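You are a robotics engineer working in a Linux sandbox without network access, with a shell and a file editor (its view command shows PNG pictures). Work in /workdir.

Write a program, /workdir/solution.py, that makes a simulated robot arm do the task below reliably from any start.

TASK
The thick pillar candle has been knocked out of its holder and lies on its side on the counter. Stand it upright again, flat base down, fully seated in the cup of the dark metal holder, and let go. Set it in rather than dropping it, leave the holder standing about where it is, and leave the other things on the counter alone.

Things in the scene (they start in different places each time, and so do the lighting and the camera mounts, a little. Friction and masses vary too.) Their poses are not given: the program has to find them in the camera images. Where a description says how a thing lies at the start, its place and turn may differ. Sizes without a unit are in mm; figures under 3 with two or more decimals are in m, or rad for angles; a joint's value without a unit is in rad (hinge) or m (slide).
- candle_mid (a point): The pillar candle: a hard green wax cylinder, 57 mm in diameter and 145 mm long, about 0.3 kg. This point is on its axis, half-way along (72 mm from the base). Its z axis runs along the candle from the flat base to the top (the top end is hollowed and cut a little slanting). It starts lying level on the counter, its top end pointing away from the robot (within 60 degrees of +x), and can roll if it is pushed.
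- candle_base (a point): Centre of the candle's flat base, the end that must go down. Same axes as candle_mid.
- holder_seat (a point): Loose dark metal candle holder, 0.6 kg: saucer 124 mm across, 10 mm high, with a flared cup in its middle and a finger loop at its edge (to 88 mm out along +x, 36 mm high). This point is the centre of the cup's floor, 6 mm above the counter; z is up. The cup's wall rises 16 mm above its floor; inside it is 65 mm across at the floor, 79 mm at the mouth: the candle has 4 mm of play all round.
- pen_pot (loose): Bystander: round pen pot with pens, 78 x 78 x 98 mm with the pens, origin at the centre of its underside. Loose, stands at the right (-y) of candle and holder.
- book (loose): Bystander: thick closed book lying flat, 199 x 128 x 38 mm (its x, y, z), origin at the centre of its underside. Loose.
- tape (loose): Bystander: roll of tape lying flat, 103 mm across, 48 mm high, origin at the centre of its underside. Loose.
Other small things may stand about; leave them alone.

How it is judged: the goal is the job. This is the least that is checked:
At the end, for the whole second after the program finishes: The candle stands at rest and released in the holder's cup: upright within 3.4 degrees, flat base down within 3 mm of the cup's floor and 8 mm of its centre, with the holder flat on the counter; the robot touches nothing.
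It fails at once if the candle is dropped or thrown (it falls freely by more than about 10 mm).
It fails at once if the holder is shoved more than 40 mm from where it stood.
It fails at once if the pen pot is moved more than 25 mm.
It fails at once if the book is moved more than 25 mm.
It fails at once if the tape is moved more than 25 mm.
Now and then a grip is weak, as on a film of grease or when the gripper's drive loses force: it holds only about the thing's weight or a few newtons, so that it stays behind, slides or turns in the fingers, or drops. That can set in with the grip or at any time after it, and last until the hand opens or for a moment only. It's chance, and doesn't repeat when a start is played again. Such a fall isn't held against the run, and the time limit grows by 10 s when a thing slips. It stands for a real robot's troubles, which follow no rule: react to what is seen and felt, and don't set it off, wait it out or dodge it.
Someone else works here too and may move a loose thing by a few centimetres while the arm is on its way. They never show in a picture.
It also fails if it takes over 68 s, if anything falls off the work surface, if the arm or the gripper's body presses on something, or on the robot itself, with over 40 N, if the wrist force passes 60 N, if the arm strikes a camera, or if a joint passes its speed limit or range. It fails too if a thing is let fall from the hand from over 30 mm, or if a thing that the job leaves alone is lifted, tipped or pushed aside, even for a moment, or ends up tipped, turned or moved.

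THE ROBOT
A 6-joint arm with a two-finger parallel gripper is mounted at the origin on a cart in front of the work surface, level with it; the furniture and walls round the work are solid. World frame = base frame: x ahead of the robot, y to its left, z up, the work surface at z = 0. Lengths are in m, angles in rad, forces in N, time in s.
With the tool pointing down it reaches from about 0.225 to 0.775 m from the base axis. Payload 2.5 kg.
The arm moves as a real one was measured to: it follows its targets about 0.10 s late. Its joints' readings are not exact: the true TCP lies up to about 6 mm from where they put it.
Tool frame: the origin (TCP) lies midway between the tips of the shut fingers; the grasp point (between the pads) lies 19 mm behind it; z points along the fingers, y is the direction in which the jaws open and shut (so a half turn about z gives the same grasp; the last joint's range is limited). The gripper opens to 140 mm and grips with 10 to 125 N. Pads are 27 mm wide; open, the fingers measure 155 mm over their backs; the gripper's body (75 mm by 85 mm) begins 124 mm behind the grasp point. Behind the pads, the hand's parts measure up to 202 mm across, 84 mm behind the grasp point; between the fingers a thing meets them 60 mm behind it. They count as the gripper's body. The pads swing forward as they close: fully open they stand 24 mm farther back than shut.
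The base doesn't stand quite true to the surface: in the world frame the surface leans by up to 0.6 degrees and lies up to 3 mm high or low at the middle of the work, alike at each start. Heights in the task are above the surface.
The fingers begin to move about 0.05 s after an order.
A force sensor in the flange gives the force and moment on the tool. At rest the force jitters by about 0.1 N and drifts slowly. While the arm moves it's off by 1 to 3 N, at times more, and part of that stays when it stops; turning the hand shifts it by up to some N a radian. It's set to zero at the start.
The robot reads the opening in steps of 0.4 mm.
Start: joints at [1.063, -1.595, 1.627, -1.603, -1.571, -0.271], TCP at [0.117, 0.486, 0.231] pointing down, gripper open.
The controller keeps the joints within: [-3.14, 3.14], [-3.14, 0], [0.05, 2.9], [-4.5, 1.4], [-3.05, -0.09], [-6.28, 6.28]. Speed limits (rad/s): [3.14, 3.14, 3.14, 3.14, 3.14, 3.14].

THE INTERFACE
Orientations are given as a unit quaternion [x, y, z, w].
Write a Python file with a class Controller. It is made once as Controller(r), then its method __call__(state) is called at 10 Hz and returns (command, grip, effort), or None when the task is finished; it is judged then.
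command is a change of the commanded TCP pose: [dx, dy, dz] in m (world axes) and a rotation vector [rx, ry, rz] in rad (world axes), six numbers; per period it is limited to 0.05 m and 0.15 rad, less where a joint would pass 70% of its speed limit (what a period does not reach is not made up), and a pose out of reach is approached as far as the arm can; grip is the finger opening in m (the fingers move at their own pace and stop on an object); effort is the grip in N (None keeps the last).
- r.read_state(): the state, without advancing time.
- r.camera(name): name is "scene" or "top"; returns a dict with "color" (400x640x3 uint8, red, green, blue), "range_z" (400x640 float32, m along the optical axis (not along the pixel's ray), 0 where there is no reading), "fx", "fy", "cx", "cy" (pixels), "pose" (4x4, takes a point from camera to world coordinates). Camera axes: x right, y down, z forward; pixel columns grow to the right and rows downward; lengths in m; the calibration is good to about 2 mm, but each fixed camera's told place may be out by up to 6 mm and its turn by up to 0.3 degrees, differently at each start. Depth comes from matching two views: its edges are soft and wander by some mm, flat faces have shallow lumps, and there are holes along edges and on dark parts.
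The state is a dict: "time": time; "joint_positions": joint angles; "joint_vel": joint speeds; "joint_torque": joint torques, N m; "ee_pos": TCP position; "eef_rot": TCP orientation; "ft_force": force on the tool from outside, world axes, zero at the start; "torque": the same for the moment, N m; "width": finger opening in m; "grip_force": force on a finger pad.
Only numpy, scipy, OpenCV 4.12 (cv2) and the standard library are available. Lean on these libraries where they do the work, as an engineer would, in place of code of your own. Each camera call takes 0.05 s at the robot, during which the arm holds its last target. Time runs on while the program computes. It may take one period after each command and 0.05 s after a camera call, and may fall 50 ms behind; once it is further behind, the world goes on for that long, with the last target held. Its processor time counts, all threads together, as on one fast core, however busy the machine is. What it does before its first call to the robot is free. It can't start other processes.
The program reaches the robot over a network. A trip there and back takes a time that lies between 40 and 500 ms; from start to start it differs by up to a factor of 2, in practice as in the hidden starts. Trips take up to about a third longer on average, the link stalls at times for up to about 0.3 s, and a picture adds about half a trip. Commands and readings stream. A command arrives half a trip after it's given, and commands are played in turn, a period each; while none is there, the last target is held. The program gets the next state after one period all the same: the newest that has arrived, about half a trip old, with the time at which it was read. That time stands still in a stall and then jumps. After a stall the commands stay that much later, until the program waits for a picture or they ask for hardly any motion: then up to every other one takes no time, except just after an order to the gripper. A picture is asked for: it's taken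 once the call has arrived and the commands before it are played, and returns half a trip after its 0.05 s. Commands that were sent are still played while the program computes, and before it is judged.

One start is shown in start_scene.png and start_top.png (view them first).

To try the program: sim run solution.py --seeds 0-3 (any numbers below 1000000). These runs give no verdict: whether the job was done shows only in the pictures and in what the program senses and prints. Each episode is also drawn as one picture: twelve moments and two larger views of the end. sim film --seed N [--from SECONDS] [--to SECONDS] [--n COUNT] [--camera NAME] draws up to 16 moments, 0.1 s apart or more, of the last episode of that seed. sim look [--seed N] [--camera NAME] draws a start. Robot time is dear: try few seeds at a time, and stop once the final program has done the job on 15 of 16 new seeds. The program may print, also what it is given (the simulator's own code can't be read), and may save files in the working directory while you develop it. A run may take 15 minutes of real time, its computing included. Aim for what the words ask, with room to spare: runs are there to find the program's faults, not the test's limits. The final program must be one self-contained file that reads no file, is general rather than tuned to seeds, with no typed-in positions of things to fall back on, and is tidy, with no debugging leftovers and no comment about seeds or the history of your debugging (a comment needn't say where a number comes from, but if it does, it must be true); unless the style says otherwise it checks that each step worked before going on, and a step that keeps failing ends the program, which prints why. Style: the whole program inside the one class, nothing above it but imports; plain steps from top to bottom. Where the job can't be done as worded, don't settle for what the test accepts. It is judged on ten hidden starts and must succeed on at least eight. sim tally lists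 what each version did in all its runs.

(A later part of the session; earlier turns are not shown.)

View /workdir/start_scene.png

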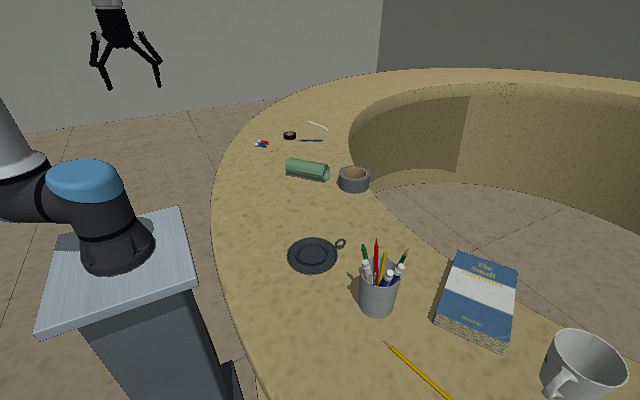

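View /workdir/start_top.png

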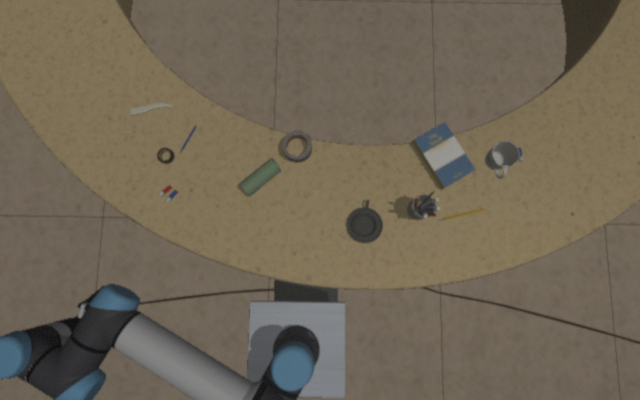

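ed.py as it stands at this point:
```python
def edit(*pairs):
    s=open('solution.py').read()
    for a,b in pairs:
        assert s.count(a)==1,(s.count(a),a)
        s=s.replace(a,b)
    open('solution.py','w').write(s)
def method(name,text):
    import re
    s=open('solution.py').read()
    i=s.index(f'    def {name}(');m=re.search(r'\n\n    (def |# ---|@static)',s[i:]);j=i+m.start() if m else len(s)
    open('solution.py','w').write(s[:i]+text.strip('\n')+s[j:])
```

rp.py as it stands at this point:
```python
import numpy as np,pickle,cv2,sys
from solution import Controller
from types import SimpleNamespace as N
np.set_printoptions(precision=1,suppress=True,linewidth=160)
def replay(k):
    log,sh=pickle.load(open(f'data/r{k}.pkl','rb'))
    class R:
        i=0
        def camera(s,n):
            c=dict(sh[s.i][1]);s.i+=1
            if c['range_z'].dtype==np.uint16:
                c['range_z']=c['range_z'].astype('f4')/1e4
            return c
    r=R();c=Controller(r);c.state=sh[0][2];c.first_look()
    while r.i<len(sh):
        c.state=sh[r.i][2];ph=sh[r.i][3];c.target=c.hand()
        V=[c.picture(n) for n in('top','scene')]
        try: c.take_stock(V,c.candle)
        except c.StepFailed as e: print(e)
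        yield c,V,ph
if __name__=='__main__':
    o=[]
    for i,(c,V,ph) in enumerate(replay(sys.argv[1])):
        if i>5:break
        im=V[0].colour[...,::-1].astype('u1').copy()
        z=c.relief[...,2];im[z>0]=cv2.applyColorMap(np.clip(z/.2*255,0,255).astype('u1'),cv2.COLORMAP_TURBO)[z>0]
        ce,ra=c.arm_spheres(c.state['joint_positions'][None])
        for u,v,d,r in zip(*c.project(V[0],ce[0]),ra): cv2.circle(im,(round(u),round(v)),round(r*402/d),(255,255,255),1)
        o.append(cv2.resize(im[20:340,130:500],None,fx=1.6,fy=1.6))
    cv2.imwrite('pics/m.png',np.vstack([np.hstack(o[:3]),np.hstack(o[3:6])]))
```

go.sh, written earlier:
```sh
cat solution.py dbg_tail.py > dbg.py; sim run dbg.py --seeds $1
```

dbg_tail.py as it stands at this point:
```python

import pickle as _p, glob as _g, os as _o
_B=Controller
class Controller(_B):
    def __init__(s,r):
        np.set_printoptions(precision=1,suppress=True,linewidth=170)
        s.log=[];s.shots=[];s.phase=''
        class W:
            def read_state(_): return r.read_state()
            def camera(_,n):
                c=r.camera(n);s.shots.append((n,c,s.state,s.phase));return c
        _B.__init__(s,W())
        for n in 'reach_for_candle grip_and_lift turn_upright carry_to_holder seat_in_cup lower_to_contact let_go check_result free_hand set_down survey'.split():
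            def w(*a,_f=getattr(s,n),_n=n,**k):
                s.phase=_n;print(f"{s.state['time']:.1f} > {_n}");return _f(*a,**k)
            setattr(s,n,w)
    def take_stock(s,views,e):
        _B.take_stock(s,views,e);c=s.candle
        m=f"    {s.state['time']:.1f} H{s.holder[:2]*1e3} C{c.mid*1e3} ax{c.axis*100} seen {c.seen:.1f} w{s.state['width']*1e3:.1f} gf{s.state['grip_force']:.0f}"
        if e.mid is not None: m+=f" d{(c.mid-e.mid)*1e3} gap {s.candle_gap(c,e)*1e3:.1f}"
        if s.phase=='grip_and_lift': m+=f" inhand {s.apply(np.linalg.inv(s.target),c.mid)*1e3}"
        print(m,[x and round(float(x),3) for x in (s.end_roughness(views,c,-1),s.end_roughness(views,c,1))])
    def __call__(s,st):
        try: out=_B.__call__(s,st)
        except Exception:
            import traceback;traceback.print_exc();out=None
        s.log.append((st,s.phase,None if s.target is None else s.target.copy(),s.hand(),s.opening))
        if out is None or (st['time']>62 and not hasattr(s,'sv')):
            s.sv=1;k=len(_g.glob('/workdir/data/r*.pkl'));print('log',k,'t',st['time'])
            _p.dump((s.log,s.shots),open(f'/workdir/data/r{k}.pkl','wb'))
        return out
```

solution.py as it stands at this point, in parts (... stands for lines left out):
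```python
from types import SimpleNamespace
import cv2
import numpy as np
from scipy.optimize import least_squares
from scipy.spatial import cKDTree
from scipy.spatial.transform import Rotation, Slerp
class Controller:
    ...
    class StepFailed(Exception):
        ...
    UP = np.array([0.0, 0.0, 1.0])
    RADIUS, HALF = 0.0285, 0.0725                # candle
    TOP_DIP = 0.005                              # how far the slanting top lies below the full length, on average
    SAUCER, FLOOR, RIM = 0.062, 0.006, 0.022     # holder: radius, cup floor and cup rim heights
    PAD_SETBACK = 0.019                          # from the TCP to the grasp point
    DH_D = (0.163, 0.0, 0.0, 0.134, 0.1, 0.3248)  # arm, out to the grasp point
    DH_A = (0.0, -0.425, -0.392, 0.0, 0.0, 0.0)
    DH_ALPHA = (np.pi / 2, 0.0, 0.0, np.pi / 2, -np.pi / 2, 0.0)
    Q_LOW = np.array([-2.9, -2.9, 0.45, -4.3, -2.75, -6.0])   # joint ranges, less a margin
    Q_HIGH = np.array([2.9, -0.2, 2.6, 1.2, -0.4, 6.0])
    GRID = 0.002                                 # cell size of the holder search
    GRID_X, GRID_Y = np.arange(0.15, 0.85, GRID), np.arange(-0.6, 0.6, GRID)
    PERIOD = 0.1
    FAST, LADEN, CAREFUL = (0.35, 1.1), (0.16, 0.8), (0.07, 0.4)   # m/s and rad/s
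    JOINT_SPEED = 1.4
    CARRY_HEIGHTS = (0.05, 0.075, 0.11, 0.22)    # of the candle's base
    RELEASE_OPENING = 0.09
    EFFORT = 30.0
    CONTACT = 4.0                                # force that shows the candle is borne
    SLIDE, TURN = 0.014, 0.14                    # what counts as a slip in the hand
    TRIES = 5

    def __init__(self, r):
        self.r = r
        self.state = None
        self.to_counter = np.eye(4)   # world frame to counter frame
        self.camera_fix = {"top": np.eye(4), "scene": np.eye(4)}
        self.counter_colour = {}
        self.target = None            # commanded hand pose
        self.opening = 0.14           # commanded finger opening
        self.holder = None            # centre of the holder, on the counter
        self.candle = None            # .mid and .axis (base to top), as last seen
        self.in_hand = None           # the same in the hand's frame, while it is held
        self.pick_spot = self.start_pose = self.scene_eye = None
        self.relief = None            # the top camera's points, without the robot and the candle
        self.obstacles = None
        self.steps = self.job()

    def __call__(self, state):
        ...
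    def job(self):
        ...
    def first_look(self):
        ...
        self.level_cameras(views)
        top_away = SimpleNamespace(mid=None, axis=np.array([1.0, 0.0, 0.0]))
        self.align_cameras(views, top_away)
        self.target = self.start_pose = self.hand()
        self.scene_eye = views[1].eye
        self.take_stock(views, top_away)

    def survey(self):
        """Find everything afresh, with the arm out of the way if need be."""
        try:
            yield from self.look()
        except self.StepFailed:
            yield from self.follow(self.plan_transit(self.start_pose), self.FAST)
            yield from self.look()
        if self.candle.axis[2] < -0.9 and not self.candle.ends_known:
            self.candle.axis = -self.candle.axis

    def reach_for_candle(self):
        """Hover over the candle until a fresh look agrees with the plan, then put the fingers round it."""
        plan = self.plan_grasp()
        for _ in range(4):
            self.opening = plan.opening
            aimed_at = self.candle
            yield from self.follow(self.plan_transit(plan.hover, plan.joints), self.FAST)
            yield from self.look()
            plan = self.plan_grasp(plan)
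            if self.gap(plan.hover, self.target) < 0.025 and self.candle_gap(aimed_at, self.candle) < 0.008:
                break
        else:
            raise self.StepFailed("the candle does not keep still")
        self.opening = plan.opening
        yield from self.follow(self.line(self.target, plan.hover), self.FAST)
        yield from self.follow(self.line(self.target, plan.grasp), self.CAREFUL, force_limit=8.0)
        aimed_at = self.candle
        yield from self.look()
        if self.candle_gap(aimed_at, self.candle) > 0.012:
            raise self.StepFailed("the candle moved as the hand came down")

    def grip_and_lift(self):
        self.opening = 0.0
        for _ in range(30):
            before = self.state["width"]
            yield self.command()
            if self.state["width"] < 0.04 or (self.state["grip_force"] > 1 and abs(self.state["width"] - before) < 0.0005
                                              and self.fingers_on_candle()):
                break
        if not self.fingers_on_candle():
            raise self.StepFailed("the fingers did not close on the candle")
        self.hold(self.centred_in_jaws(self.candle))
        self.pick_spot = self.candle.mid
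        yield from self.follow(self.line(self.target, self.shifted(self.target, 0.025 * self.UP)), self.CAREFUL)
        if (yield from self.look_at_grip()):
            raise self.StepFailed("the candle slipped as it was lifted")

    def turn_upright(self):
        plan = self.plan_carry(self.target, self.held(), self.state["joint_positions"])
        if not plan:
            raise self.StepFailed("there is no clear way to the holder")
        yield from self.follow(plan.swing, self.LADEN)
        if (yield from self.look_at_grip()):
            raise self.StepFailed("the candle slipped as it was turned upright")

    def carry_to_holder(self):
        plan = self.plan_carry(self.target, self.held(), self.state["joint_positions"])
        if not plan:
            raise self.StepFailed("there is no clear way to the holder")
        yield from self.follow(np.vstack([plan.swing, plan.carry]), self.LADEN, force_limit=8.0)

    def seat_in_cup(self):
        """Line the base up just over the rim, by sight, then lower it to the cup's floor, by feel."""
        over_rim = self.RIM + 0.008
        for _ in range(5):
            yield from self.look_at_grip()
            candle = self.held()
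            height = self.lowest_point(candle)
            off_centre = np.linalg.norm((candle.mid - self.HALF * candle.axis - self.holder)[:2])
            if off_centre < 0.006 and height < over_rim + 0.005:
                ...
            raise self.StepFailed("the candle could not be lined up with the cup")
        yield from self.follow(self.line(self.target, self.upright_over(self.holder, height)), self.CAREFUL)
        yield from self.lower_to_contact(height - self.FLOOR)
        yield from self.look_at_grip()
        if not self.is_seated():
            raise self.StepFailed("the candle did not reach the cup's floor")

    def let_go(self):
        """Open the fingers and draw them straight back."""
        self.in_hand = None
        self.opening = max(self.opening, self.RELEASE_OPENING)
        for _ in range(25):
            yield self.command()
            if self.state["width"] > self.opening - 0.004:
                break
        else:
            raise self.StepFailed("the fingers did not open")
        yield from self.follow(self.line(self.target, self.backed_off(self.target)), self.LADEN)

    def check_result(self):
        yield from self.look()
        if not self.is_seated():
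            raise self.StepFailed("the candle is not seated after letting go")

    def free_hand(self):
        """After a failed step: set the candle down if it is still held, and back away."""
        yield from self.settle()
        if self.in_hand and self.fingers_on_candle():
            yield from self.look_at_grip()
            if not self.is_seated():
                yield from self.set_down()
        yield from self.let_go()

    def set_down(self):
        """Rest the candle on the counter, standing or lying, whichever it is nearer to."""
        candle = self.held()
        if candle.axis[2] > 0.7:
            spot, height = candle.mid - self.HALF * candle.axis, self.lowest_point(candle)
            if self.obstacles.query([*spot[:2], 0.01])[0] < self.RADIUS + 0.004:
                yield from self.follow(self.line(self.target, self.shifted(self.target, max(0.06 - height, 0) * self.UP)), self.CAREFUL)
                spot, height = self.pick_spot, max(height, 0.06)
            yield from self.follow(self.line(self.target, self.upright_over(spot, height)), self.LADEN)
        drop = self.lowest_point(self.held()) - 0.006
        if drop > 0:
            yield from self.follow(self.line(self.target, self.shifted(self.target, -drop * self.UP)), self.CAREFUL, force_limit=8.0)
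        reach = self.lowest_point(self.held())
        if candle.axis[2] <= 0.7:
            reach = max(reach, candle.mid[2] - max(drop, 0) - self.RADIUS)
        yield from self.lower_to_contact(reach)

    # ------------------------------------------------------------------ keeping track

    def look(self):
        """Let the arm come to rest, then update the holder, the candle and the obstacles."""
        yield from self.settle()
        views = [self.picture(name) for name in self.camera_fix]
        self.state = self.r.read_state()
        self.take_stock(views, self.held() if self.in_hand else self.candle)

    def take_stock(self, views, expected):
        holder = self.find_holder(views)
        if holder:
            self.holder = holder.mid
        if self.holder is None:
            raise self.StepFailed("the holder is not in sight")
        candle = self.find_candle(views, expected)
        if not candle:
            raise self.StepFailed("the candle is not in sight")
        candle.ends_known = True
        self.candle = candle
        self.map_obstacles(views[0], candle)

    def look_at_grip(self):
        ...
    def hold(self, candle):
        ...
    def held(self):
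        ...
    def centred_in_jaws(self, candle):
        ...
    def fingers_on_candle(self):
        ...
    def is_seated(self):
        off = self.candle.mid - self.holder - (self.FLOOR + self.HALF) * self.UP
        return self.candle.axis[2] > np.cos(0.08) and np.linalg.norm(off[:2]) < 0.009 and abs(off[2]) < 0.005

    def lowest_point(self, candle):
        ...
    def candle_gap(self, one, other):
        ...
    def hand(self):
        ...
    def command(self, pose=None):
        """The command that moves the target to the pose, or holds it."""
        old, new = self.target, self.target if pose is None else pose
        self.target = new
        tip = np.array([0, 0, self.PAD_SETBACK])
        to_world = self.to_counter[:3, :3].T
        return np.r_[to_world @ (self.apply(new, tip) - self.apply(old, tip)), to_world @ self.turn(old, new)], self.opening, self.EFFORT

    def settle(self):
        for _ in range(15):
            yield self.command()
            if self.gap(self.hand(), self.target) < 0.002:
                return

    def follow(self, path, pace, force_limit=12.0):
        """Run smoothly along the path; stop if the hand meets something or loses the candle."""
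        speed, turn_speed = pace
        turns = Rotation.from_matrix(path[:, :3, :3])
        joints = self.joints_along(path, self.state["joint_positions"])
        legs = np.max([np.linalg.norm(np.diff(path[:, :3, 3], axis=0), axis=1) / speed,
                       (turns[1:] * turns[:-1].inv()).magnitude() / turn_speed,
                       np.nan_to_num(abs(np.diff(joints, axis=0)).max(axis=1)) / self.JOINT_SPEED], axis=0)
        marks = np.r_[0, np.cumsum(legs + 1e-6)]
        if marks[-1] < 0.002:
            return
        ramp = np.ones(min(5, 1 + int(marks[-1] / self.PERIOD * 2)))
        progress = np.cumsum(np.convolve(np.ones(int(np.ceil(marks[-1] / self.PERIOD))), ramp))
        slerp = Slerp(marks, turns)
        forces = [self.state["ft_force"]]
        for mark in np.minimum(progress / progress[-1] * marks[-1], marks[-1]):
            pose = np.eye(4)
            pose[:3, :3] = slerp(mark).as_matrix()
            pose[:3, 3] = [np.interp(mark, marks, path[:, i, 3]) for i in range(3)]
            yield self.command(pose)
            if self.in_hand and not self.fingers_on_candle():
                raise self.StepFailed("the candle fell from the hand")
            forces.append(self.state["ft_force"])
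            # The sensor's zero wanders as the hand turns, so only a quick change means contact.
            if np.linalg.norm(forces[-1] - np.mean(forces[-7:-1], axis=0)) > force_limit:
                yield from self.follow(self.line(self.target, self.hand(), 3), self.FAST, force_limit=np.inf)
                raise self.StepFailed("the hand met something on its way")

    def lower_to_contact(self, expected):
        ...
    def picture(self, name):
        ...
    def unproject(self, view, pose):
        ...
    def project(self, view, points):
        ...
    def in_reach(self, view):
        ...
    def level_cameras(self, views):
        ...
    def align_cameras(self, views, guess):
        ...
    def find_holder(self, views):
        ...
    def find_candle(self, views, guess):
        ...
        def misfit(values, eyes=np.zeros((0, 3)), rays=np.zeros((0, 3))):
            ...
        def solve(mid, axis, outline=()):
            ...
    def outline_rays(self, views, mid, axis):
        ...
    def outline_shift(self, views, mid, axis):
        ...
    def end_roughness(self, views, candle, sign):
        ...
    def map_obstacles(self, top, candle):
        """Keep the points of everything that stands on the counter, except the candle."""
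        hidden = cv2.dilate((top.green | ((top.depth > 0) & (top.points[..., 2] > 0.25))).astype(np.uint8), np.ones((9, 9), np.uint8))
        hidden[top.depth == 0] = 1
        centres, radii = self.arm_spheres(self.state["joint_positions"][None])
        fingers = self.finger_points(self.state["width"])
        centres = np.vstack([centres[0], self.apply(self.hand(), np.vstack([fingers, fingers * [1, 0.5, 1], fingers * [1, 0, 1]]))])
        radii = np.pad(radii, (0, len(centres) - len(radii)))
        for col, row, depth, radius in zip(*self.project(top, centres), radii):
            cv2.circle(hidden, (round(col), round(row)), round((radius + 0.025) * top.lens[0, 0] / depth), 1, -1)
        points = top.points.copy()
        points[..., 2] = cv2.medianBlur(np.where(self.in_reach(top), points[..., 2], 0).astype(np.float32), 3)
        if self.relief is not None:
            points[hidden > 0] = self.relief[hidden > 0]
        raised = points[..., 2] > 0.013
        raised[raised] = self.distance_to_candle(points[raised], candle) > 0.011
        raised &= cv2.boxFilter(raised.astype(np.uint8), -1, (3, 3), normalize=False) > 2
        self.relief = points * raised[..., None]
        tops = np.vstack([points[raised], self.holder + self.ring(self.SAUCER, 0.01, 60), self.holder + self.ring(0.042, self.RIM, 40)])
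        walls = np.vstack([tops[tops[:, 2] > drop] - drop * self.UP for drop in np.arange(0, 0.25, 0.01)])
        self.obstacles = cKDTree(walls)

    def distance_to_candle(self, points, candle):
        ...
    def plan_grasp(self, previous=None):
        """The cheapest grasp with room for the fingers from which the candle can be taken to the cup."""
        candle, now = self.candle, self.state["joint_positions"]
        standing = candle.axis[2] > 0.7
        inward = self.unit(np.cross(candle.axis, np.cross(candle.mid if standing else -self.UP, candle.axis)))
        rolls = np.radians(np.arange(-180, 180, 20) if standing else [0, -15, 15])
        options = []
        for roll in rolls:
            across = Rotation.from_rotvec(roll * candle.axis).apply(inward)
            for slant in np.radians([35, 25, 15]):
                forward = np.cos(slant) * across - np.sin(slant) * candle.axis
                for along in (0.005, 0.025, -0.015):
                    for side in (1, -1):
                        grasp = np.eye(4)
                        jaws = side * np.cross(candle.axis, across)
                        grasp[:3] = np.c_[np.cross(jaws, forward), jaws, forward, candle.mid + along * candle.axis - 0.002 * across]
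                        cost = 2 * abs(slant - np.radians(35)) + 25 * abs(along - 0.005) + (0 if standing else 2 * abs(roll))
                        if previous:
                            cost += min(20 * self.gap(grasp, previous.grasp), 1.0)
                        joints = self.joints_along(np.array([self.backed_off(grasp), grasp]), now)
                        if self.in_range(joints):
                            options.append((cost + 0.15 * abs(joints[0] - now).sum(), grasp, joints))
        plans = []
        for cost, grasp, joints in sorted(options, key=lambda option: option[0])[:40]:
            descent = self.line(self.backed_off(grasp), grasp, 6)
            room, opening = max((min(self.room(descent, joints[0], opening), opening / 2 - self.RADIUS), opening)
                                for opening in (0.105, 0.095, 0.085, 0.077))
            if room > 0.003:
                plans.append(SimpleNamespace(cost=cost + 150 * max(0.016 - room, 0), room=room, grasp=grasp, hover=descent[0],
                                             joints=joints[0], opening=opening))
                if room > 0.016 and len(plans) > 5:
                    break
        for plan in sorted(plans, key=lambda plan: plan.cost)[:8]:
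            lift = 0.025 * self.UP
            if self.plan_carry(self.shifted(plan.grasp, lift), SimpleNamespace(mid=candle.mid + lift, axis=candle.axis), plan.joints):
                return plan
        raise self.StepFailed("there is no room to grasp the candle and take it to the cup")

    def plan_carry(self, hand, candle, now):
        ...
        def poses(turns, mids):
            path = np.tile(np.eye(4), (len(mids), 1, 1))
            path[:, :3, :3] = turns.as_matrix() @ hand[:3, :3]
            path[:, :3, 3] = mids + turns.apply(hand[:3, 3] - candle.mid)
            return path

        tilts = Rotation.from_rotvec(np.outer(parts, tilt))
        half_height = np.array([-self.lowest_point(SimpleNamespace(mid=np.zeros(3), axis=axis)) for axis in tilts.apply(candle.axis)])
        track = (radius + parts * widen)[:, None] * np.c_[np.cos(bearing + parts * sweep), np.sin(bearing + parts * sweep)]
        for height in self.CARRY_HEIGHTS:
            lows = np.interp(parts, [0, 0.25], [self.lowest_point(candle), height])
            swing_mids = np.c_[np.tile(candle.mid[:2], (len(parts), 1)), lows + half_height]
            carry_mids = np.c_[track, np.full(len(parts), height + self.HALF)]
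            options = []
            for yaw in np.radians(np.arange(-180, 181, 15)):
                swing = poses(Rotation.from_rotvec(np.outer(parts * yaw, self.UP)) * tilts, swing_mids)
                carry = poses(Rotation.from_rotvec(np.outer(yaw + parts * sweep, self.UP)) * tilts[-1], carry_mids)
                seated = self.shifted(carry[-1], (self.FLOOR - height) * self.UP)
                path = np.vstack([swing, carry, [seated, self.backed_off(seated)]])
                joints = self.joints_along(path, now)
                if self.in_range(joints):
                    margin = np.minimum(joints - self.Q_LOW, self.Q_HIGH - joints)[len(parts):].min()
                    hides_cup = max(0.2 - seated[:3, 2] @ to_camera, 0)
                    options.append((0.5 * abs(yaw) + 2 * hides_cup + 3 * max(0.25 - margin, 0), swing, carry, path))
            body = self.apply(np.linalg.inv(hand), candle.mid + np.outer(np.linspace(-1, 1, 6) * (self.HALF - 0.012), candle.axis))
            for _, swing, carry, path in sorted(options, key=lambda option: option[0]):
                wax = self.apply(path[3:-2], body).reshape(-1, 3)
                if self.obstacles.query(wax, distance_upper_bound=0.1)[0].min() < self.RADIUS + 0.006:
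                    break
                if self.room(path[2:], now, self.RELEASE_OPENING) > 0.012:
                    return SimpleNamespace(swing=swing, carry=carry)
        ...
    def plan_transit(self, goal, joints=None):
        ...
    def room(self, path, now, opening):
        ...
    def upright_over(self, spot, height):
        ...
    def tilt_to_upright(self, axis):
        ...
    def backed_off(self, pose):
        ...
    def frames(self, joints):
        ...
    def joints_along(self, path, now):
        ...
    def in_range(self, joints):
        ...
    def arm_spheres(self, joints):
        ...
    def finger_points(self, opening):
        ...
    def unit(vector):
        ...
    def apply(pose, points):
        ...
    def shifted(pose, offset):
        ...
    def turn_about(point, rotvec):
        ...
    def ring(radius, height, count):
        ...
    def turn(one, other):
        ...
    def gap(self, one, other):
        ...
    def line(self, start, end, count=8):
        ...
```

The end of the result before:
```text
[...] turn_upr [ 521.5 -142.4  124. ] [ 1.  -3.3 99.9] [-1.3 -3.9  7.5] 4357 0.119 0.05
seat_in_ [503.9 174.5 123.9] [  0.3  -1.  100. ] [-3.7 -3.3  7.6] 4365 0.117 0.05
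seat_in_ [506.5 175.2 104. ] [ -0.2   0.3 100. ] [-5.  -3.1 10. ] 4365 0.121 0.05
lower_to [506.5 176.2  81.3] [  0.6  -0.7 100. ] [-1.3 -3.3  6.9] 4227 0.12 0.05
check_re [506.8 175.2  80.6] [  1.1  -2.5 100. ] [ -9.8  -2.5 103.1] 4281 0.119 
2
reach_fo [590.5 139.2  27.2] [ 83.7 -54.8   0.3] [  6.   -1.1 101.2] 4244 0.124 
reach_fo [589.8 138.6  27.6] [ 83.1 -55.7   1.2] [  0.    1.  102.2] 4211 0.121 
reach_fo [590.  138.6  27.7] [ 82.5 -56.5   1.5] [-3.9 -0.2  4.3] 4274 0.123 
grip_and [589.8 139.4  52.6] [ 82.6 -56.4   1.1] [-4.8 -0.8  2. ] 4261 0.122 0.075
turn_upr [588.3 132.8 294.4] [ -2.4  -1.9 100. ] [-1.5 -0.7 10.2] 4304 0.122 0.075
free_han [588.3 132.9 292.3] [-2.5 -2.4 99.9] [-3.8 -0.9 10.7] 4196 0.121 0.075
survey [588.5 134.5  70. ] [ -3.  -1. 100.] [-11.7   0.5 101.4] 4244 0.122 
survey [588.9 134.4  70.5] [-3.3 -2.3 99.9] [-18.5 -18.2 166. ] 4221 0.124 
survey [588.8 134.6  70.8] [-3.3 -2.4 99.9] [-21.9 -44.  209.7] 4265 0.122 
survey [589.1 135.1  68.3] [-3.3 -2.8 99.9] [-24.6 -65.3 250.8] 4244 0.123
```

```bash
cd /workdir; python3 - <<'E'
from ed import *
method('survey','''
    def survey(self):
        """Find everything afresh, with the arm out of the way if need be, and work out the candle's ends."""
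        before = self.candle
        try:
            views = yield from self.look()
        except self.StepFailed:
            yield from self.follow(self.plan_transit(self.start_pose), self.FAST)
            views = yield from self.look()
        candle = self.candle
        if abs(candle.axis[2]) > 0.8:
            right_way = candle.axis[2] > 0
        elif candle.axis @ before.axis > 0.7:
            right_way = True
        else:
            # It has toppled: go by the look of an end, else take it that the top fell away from the base.
            self.ends_known = False
            right_way = candle.axis @ (candle.mid - before.mid + self.HALF * before.axis) > 0
            for sign in (1, -1):
                is_top = self.looks_like_top(views[1], sign)
                if is_top is not None:
                    right_way = is_top == (sign > 0)
        if not right_way:
            candle.axis = -candle.axis
''')
method('turn_upright','''
    def turn_upright(self):
        swing, _ = self.way_to_holder()
        yield from self.follow(swing, self.LADEN)
        views = yield from self.look()
        if self.slipped():
            raise self.StepFailed("the candle slipped as it was turned upright")
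        if not self.ends_known and self.looks_like_top(views[1], 1) is False:
            yield from self.follow(swing[::-1], self.LADEN)
            self.in_hand.axis, self.ends_known = -self.in_hand.axis, True
            raise self.StepFailed("the candle was the wrong way up")
''')
method('carry_to_holder','''
    def carry_to_holder(self):
        yield from self.follow(np.vstack(self.way_to_holder()), self.LADEN, force_limit=7.0)

    def way_to_holder(self):
        way = self.plan_carry(self.target, self.held(), self.state["joint_positions"])
        if not way:
            raise self.StepFailed("there is no clear way to the holder")
        return way
''')
method('look_at_grip','''
    def slipped(self):
        """Note how the candle, as just seen, sits in the hand; True if it has slid or turned between the pads."""
        before = self.in_hand
        self.hold(self.candle)
        slide = np.linalg.norm((self.in_hand.mid - before.mid)[::2])
        turn = abs(np.cross(before.axis, self.in_hand.axis)[1])
        return slide > self.SLIDE or turn > self.TURN
''')
method('look','''
    def look(self):
        """Let the arm come to rest, then update the holder, the candle and the obstacles."""
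        yield from self.settle()
        views = [self.picture(name) for name in self.camera_fix]
        self.state = self.r.read_state()
        self.check_grip()
        self.take_stock(views, self.held() if self.in_hand else self.candle)
        return views

    def check_grip(self):
        if self.in_hand and not self.fingers_on_candle():
            self.candle, self.in_hand = self.held(), None
            raise self.StepFailed("the candle fell from the hand")
''')
method('free_hand','''
    def free_hand(self):
        """After a failed step: set the candle down if it is still held, and back away."""
        if self.in_hand:
            yield from self.look()
            self.hold(self.candle)
            if not self.is_seated():
                yield from self.set_down()
        if self.hand_at_candle:
            yield from self.let_go()
''')
method('set_down','''
    def set_down(self):
        """Rest the held candle on a clear patch of the counter, standing or lying, whichever is nearer."""
        candle = self.held()
        level = self.turn_about(candle.mid, np.cross(candle.axis, self.unit(candle.axis * [1, 1, 0]))) @ self.target
        lying = self.shifted(level, (self.RADIUS + 0.006 - candle.mid[2]) * self.UP)
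        base = candle.mid - self.HALF * candle.axis
        ways = [[self.upright_over(base, max(self.lowest_point(candle), 0.006)), self.upright_over(base, 0.006)],
                [self.upright_over(base, 0.075), self.upright_over(self.pick_spot, 0.075), self.upright_over(self.pick_spot, 0.006)]]
        if candle.axis[2] < 0.7:
            ways.insert(0, [lying])
        for stops in ways:
            path = np.vstack([self.line(one, other) for one, other in zip([self.target] + stops, stops)])
            wax = self.apply(path[-1], self.in_hand.mid + np.outer(self.SPINE, self.in_hand.axis))
            if (self.obstacles.query(wax)[0].min() > self.RADIUS + 0.003
                    and self.room(path[1:], self.state["joint_positions"], 0.07) > 0.003):
                yield from self.follow(path, self.CAREFUL, force_limit=7.0)
                break
        yield from self.lower_to_contact(self.lowest_point(self.held()))
''')
method('let_go','''
    def let_go(self):
        """Open the fingers and draw them straight back."""
        if self.in_hand:
            self.candle, self.in_hand = self.held(), None
        self.opening = self.opening or self.RELEASE_OPENING
        for _ in range(25):
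            yield self.command()
            if self.state["width"] > self.opening - 0.004:
                break
        else:
            raise self.StepFailed("the fingers did not open")
        yield from self.follow(self.line(self.target, self.backed_off(self.target)), self.LADEN)
        self.hand_at_candle = False
''')
method('end_roughness','''
    def looks_like_top(self, view, sign):
        """Whether one end of the candle looks hollowed (unevenly shaded) or flat; None if that is unclear."""
        normal = sign * self.candle.axis
        offset = view.eye - self.candle.mid - (self.HALF - 0.003) * normal
        if normal @ self.unit(offset) < 0.25:
            return None
        with np.errstate(divide="ignore", invalid="ignore"):
            depth = -(offset @ normal) / (view.rays @ normal)
            face = np.linalg.norm(offset + view.rays * depth[..., None], axis=2) < 0.65 * self.RADIUS
        if face.sum() < 25 or np.mean(view.green[face]) < 0.8:
            return None
        shades = view.colour[face][:, 1]
        unevenness = np.mean(abs(shades - np.median(shades))) / np.median(shades)
        self.unev = unevenness
        return None if 0.022 < unevenness < 0.05 else bool(unevenness > 0.03)
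''')
method('settle','''
    def settle(self):
        """Wait for the arm to catch up; if it never does, carry on from where it is."""
        for _ in range(15):
            yield self.command()
            if self.gap(self.hand(), self.target) < 0.002:
                return
        if abs(self.state["joint_vel"]).max() < 0.02:
            self.target = self.hand()
''')
edit(("""        if (yield from self.look_at_grip()):
            raise self.StepFailed("the candle slipped as it was lifted")""","""        yield from self.look()
        if self.slipped():
            raise self.StepFailed("the candle slipped as it was lifted")"""),
("""            yield from self.look_at_grip()
            candle = self.held()
""","""            yield from self.look()
            candle = self.candle
            self.hold(candle)
"""),
("""        yield from self.look_at_grip()
        if not self.is_seated():
            raise self.StepFailed("the candle did not""","""        yield from self.look()
        self.hold(self.candle)
        if not self.is_seated():
            raise self.StepFailed("the candle did not"""),
("""            if self.in_hand and not self.fingers_on_candle():
                raise self.StepFailed("the candle fell from the hand")
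            forces""","""            self.check_grip()
            forces"""),
("        candle.ends_known = True\n",""),
("        self.pick_spot = self.start","        self.ends_known = True        # False once the candle has toppled\n        self.hand_at_candle = False\n        self.pick_spot = self.start"),
("        yield from self.follow(self.line(self.target, plan.grasp)","        self.hand_at_candle = True\n        yield from self.follow(self.line(self.target, plan.grasp)"),
("return SimpleNamespace(swing=swing, carry=carry)","return swing, carry"),
("np.outer(np.linspace(-1, 1, 6) * (self.HALF - 0.012), candle.axis)","np.outer(self.SPINE, candle.axis)"),
("    TOP_DIP =","    SPINE = np.linspace(-0.057, 0.057, 6)        # centres of the spheres that stand in for it\n    TOP_DIP ="),
("np.cos(0.08) and np.linalg.norm(off[:2]) < 0.009 and abs(off[2]) < 0.005","np.cos(0.07) and np.linalg.norm(off[:2]) < 0.007 and abs(off[2]) < 0.008"),
("(0.005, 0.025, -0.015)","(0.003, 0.023, -0.017)"),("abs(along - 0.005)","abs(along - 0.003)"),
("CARRY_HEIGHTS = (0.05, 0.075, 0.11, 0.22)","CARRY_HEIGHTS = (0.05, 0.08, 0.12, 0.2)"),
("""        walls = np.vstack(""","""        tops[tops[:, 2] > 0.08, 2] += 0.035   # thin tips of tall things are lost in the depth image
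        walls = np.vstack("""),
)
s=open('dbg_tail.py').read()
s=s.replace("c=r.camera(n);s.shots.append((n,c,s.state,s.phase));return c","c=r.camera(n);s.shots.append((n,c,s.state,s.phase));return c")
s=s.replace("print(m,[x and round(float(x),3) for x in (s.end_roughness(views,c,-1),s.end_roughness(views,c,1))])","""u=[]
        for g in(-1,1):
            s.unev=None;s.looks_like_top(views[1],g);u.append(s.unev and round(float(s.unev),3))
        print(m,u)""")
s=s.replace("_p.dump((s.log,s.shots),","_p.dump((s.log,[(n,dict(c,range_z=(c['range_z'].clip(0,6)*1e4).astype('u2')),a,b) for n,c,a,b in s.shots[:48]]),").replace(">62",">66")
s=s.replace("print(f\"{s.state['time']:.1f} > {_n}\");","")
s=s.replace("m=f\"    {s.state['time']:.1f} ","m=f\"{s.state['time']:.1f} {s.phase[:6]} ")
open('dbg_tail.py','w').write(s)
E
cat > t6.py <<'E'
from rp import *
for k in (0,1,2):
  for c,V,ph in replay(k):
    u=[]
    for g in(-1,1):
        c.unev=None;c.looks_like_top(V[1],g);u.append(c.unev and round(float(c.unev),3))
    print(u,end='')
  P=V[1].points[c.in_reach(V[1])];P=P[(P[:,1]<-.3)&(P[:,0]>.35)];print(np.sort(P[:,2])[-10:]*1e3)
E
python3 t6.py; sh go.sh 7-10
```

```text
[0.01, None][0.009, None][0.011, None][None, None][None, 0.065][None, 0.066][None, 0.092][None, 0.025][None, 0.051][None, 0.021][None, 0.029][None, 0.065][None, 0.06][None, 0.122][None, 0.028][134.2 134.5 134.7 134.7 135.  135.1 135.2 135.3 137.  137.3]
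[0.023, None][0.02, None][0.027, None][0.024, None][None, 0.199][None, 0.173][None, 0.128][None, 0.179][None, 0.152][134.7 134.8 134.8 134.9 135.  135.2 135.3 135.4 136.  136. ]
[None, None][None, None][None, None][None, None][None, None][None, None][None, 0.155][None, 0.163][None, 0.158][None, 0.145][135.5 135.7 135.8 135.8 136.4 136.4 136.5 137.8 138.5 140.1]
seed 7: ran (23.78 s, 0.78 s of it while the program computed)
  peaks (forces smoothed over 0.04 s; joint_speed as a share of its limit): {'wrist_N': 7.45, 'joint_speed': 0.29}
  printed:
    0.0  H[474.7 201. ] C[499.6 -69.7  28.1] ax[ 96.1 -27.5   1.9] seen 2.6 w139.9 gf0 [None, None]
    4.0 reach_ H[474.6 200.8] C[498.8 -69.3  28.6] ax[ 95.8 -28.5   1.5] seen 2.9 w105.1 gf0 d[-0.8  0.4  0.5] gap 1.5 [None, None]
    6.7 reach_ H[474.7 200.9] C[499.5 -69.4  28.5] ax[ 95.8 -28.8   1. ] seen 2.4 w105.1 gf0 d[ 0.7 -0.1 -0.1] gap 0.9 [None, None]
    8.6 grip_a H[474.7 201. ] C[496.4 -71.4  53.6] ax[ 95.3 -30.3   2. ] seen 2.5 w55.9 gf30 d[-3.2 -2.   0.1] gap 4.9 inhand [-2.8  2.7  4.3] [None, None]
    12.3 turn_u H[473.3 200. ] C[500.8 -72.7 124.2] ax[  1.6  -1.7 100. ] seen 2.3 w55.9 gf30 d[ 4.5 -1.4  1.7] gap 6.4 [None, 0.253]
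    15.2 seat_i H[474.1 200.6] C[472.8 199.1 123.1] ax[ -1.6  -1.7 100. ] seen 1.4 w55.9 gf30 d[-0.5 -1.   0.6] gap 2.9 [None, None]
    16.6 seat_i H[474.2 201.1] C[472.8 201.3 101.7] ax[ 5.4  1.7 99.8] seen 1.4 w55.9 gf30 d[-1.3  0.7 -0.8] gap 5.2 [None, 0.214]
    20.2 lower_ H[474.4 201.1] C[474.7 201.3  82.4] ax[  0.2   0.1 100. ] seen 1.2 w55.9 gf30 d[0.5 0.2 1.4] gap 1.6 [None, 0.244]
    22.3 check_ H[474.8 201. ] C[479.4 201.1  78.9] ax[ -0.6   1.7 100. ] seen 1.4 w90.0 gf0 d[ 4.7 -0.2 -3.5] gap 6.4 [None, 0.189]
    Done: the candle stands in its holder.
    log 3 t 21.8333
seed 8: ran (48.66 s, 3.27 s of it while the program computed)
  peaks (forces smoothed over 0.04 s; joint_speed as a share of its limit): {'wrist_N': 13.8, 'joint_speed': 0.41}; upsets: ['candle was moved 16 mm at 2.7 s']
  printed:
    0.0  H[ 465.2 -143.9] C[487.8 217.8  28.1] ax[77.5 63.2  0.5] seen 1.7 w139.9 gf0 [None, None]
    3.6 reach_ H[ 465.2 -143.9] C[496.  231.4  28.8] ax[78.6 61.7  2.8] seen 0.6 w105.1 gf0 d[ 8.2 13.6  0.7] gap 16.5 [None, None]
    4.5 reach_ H[ 465.3 -143.9] C[494.9 231.6  27.7] ax[76.8 64.1 -0.7] seen 0.7 w105.1 gf0 d[-1.1  0.2 -1. ] gap 4.8 [None, None]
    7.2 reach_ H[ 465.3 -143.9] C[497.  232.   28.8] ax[76.4 64.6  0.9] seen 0.7 w105.1 gf0 d[2.1 0.4 1. ] gap 3.0 [0.044, None]
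    9.1 grip_a H[ 465.2 -143.9] C[496.1 229.5  52. ] ax[75.8 65.2  0.3] seen 0.6 w55.9 gf30 d[-0.9 -2.5 -1.8] gap 3.6 inhand [-1.2  2.4  4.2] [None, None]
    12.8 turn_u H[ 465.3 -143.8] C[506.6 235.9 119.3] ax[-6.2 -8.2 99.5] seen 0.8 w55.9 gf30 d[10.5  6.4 -3.2] gap 19.6 [None, 0.174]
    16.5 seat_i H[ 465.5 -143.7] C[ 462.6 -144.2  121.4] ax[ 4.9  4.3 99.8] seen 2.2 w55.9 gf30 d[-2.6 -0.4 -1.1] gap 7.2 [None, 0.183]
    17.9 seat_i H[ 465.4 -143.7] C[ 466.1 -145.4  108.5] ax[-2.9  4.  99.9] seen 1.8 w55.9 gf30 d[ 0.7 -1.8  6. ] gap 8.1 [None, None]
    21.6 lower_ H[ 463.9 -140.3] C[ 465.5 -142.1   78.3] ax[ 1.7 -7.1 99.7] seen 1.8 w55.9 gf31 d[ 0.1  1.6 -7.2] gap 9.8 [None, 0.153]
    Try 1 failed at 21.6 s: the candle did not reach the cup's floor.
    22.2 free_h H[ 463.9 -140.4] C[ 466.9 -143.3   77.8] ax[ 2.  -3.7 99.9] seen 1.8 w55.9 gf31 d[ 1.4 -1.3 -0.4] gap 3.9 [None, 0.152]
    24.3 survey H[ 463.6 -140.8] C[ 460.7 -140.4  113.3] ax[-11.4   8.9  98.9] seen 1.2 w90.0 gf0 d[-6.2  3.  35.5] gap 40.1 [None, None]
    25.8 reach_ H[ 463.7 -141. ] C[ 465.2 -140.1  115. ] ax[-11.5  13.9  98.4] seen 1.0 w105.1 gf0 d[4.5 0.3 1.7] gap 6.1 [None, None]
    28.4 reach_ H[ 463.4 -140.9] C[ 462.5 -140.3   77.3] ax[ -0.6  -0.4 100. ] seen 1.9 w105.1 gf0 d[ -2.7  -0.2 -37.7] gap 41.5 [None, 0.163]
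    Try 2 failed at 28.4 s: the candle moved as the hand came down.
    30.2 survey H[ 463.8 -141. ] C[ 462.3 -141.8   73.7] ax[-3.2  6.6 99.7] seen 1.1 w105.1 gf0 d[-0.2 -1.5 -3.7] gap 7.6 [None, 0.16]
    31.5 reach_ H[ 463.7 -141. ] C[ 463.4 -140.7  114.2] ax[-8.6  6.3 99.4] seen 1.2 w105.1 gf0 d[ 1.   1.1 40.6] gap 41.1 [None, None]
    32.7 reach_ H[ 463.7 -140.9] C[ 462.  -139.4  114.9] ax[-8.8  7.4 99.3] seen 1.0 w105.1 gf0 d[-1.4  1.3  0.7] gap 2.6 [None, None]
    35.4 reach_ H[ 463.3 -141. ] C[ 463.7 -140.3   76.1] ax[-7.3  0.7 99.7] seen 1.9 w105.1 gf0 d[  1.7  -0.9 -38.8] gap 39.3 [None, 0.156]
    Try 3 failed at 35.4 s: the candle moved as the hand came down.
    37.1 survey H[ 463.7 -140.9] C[ 462.9 -140.   112.3] ax[-7.4  9.7 99.3] seen 1.1 w105.1 gf0 d[-0.8  0.3 36.2] gap 37.1 [None, None]
    38.1 reach_ H[ 463.7 -140.9] C[ 462.2 -140.9  114.6] ax[-23.6  22.6  94.5] seen 1.0 w105.1 gf0 d[-0.7 -1.   2.3] gap 16.2 [None, None]
    40.3 reach_ H[ 463.7 -140.9] C[ 459.  -140.2  111.2] ax[-16.8  12.4  97.8] seen 1.4 w105.1 gf0 d[-3.2  0.8 -3.4] gap 13.0 [None, None]
    41.6 reach_ H[ 463.9 -141. ] C[ 464.7 -141.2   75.8] ax[-4.5  2.  99.9] seen 1.5 w105.1 gf0 d[  5.7  -1.  -35.5] gap 37.9 [None, 0.154]
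    42.8 reach_ H[ 463.7 -140.9] C[ 467.1 -142.8   75. ] ax[-8.4  5.8 99.5] seen 1.6 w105.1 gf0 d[ 2.4 -1.7 -0.8] gap 6.8 [None, 0.149]
    45.4 reach_ H[ 463.6 -140.6] C[ 455.2 -137.8   76.5] ax[ -1.6   0.1 100. ] seen 2.0 w105.1 gf0 d[-11.9   5.    1.5] gap 19.2 [None, 0.177]
    Try 4 failed at 45.4 s: the candle moved as the hand came down.
    47.2 survey H[ 463.7 -140.9] C[ 463.2 -140.4   76.1] ax[-6.7  0.  99.8] seen 1.7 w105.1 gf0 d[ 8.  -2.6 -0.3] gap 11.9 [None, 0.152]
    Done: the candle stands in its holder.
    log 6 t 46.7583
seed 9: ran (27.85 s, 0.91 s of it while the program computed)
  peaks (forces smoothed over 0.04 s; joint_speed as a share of its limit): {'wrist_N': 8.92, 'joint_speed': 0.27}; upsets: ['candle was moved 22 mm at 3.4 s']
  printed:
    0.0  H[504.2 137.7] C[629.4 -31.8  28.5] ax[75.3 65.8  1.6] seen 2.3 w139.9 gf0 [0.014, None]
    4.5 reach_ H[504.3 136.9] C[610.7 -41.3  27.5] ax[75.2 65.9  1.4] seen 2.2 w105.1 gf0 d[-18.8  -9.4  -1. ] gap 21.1 [0.013, None]
    5.7 reach_ H[504.4 137. ] C[610.5 -41.8  28. ] ax[75.4 65.6  1.5] seen 2.1 w105.1 gf0 d[-0.2 -0.5  0.5] gap 1.0 [0.014, None]
    8.7 reach_ H[504.3 137.5] C[611.1 -40.7  27.8] ax[75.7 65.3  1.6] seen 1.5 w105.1 gf0 d[ 0.6  1.1 -0.3] gap 1.4 [0.013, None]
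    11.0 grip_a H[504.3 137.8] C[610.2 -43.2  52.3] ax[75.3 65.8  0.6] seen 1.6 w55.6 gf30 d[-0.9 -2.6 -0.5] gap 2.9 inhand [-1.8  0.9  4.6] [0.014, None]
    15.5 turn_u H[504.1 137.2] C[617.9 -44.9 122.6] ax[-0.9 -3.9 99.9] seen 2.2 w55.6 gf31 d[ 7.7 -1.7  0.1] gap 8.4 [None, 0.21]
    18.3 seat_i H[504.1 137.4] C[505.  136.4 121.9] ax[-1.2  3.4 99.9] seen 2.0 w55.6 gf31 d[ 1.  -0.8 -0.6] gap 3.8 [None, 0.243]
    19.9 seat_i H[504.3 137.5] C[504.5 138.2 100.9] ax[  1.2   0.1 100. ] seen 1.9 w55.6 gf31 d[ 0.4  0.8 -1.6] gap 2.2 [None, 0.202]
    24.0 lower_ H[504.3 138. ] C[504.7 137.2  80.3] ax[  0.5  -0.2 100. ] seen 1.8 w55.6 gf31 d[ 0.5 -0.4  1.8] gap 2.0 [None, 0.215]
    26.4 check_ H[504.5 137.7] C[505.  136.9  78.1] ax[  1.4  -1.  100. ] seen 2.0 w90.0 gf0 d[ 0.3 -0.3 -2.2] gap 2.5 [None, 0.185]
    Done: the candle stands in its holder.
    log 5 t 25.7583
seed 10: ran (25.06 s, 0.87 s of it while the program computed)
  peaks (forces smoothed over 0.04 s; joint_speed as a share of its limit): {'wrist_N': 10.04, 'joint_speed': 0.33}
  printed:
    0.0  H[ 431.  -135.1] C[491.9  38.4  27.9] ax[ 71.8 -69.6   1.1] seen 2.4 w139.9 gf0 [None, None]
    4.4 reach_ H[ 431.  -135.2] C[492.6  39.   28.2] ax[ 73.6 -67.7   1.6] seen 2.7 w105.1 gf0 d[0.7 0.6 0.3] gap 3.0 [None, None]
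    7.3 reach_ H[ 431.2 -135.1] C[492.5  39.4  27.9] ax[ 74.3 -66.9   0.7] seen 2.0 w105.1 gf0 d[-0.1  0.3 -0.3] gap 1.4 [None, None]
    9.5 grip_a H[ 431.3 -135.2] C[494.3  41.4  50.6] ax[ 73.8 -67.5   0.3] seen 2.0 w55.2 gf32 d[ 1.8  2.  -2.3] gap 3.9 inhand [-0.2 -2.9  5.7] [None, None]
    13.0 turn_u H[ 431.  -135.1] C[496.1  37.7 127.7] ax[ -2.6  -0.6 100. ] seen 2.0 w55.2 gf32 d[ 1.9 -3.8  5.2] gap 7.3 [None, None]
    15.7 seat_i H[ 431.4 -134.8] C[ 429.5 -135.3  121.8] ax[ -0.5   0.8 100. ] seen 2.8 w55.2 gf32 d[-1.5 -0.2 -0.7] gap 2.0 [None, None]
    17.3 seat_i H[ 431.2 -134.9] C[ 431.9 -134.6  101.7] ax[  1.3  -1.1 100. ] seen 2.7 w55.2 gf32 d[ 0.5  0.2 -0.8] gap 1.7 [None, None]
    21.2 lower_ H[ 431.3 -134.8] C[ 431.8 -134.9   72.2] ax[ -0.7  -0.2 100. ] seen 2.6 w55.2 gf32 d[ 0.6  0.  -7.2] gap 7.3 [None, 0.094]
    23.6 check_ H[ 431. -135.] C[ 430.8 -134.3   72.4] ax[ -2.2  -0.7 100. ] seen 2.5 w90.0 gf0 d[-1.   0.6  0.1] gap 2.1 [None, 0.092]
    Done: the candle stands in its holder.
    log 4 t 23.0083
seed 7 drawn, picture: /workdir/pics/film_17_7.png
seed 8 drawn, picture: /workdir/pics/film_17_8.png
seed 9 drawn, picture: /workdir/pics/film_17_9.png
seed 10 drawn, picture: /workdir/pics/film_17_10.png
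4 run
```

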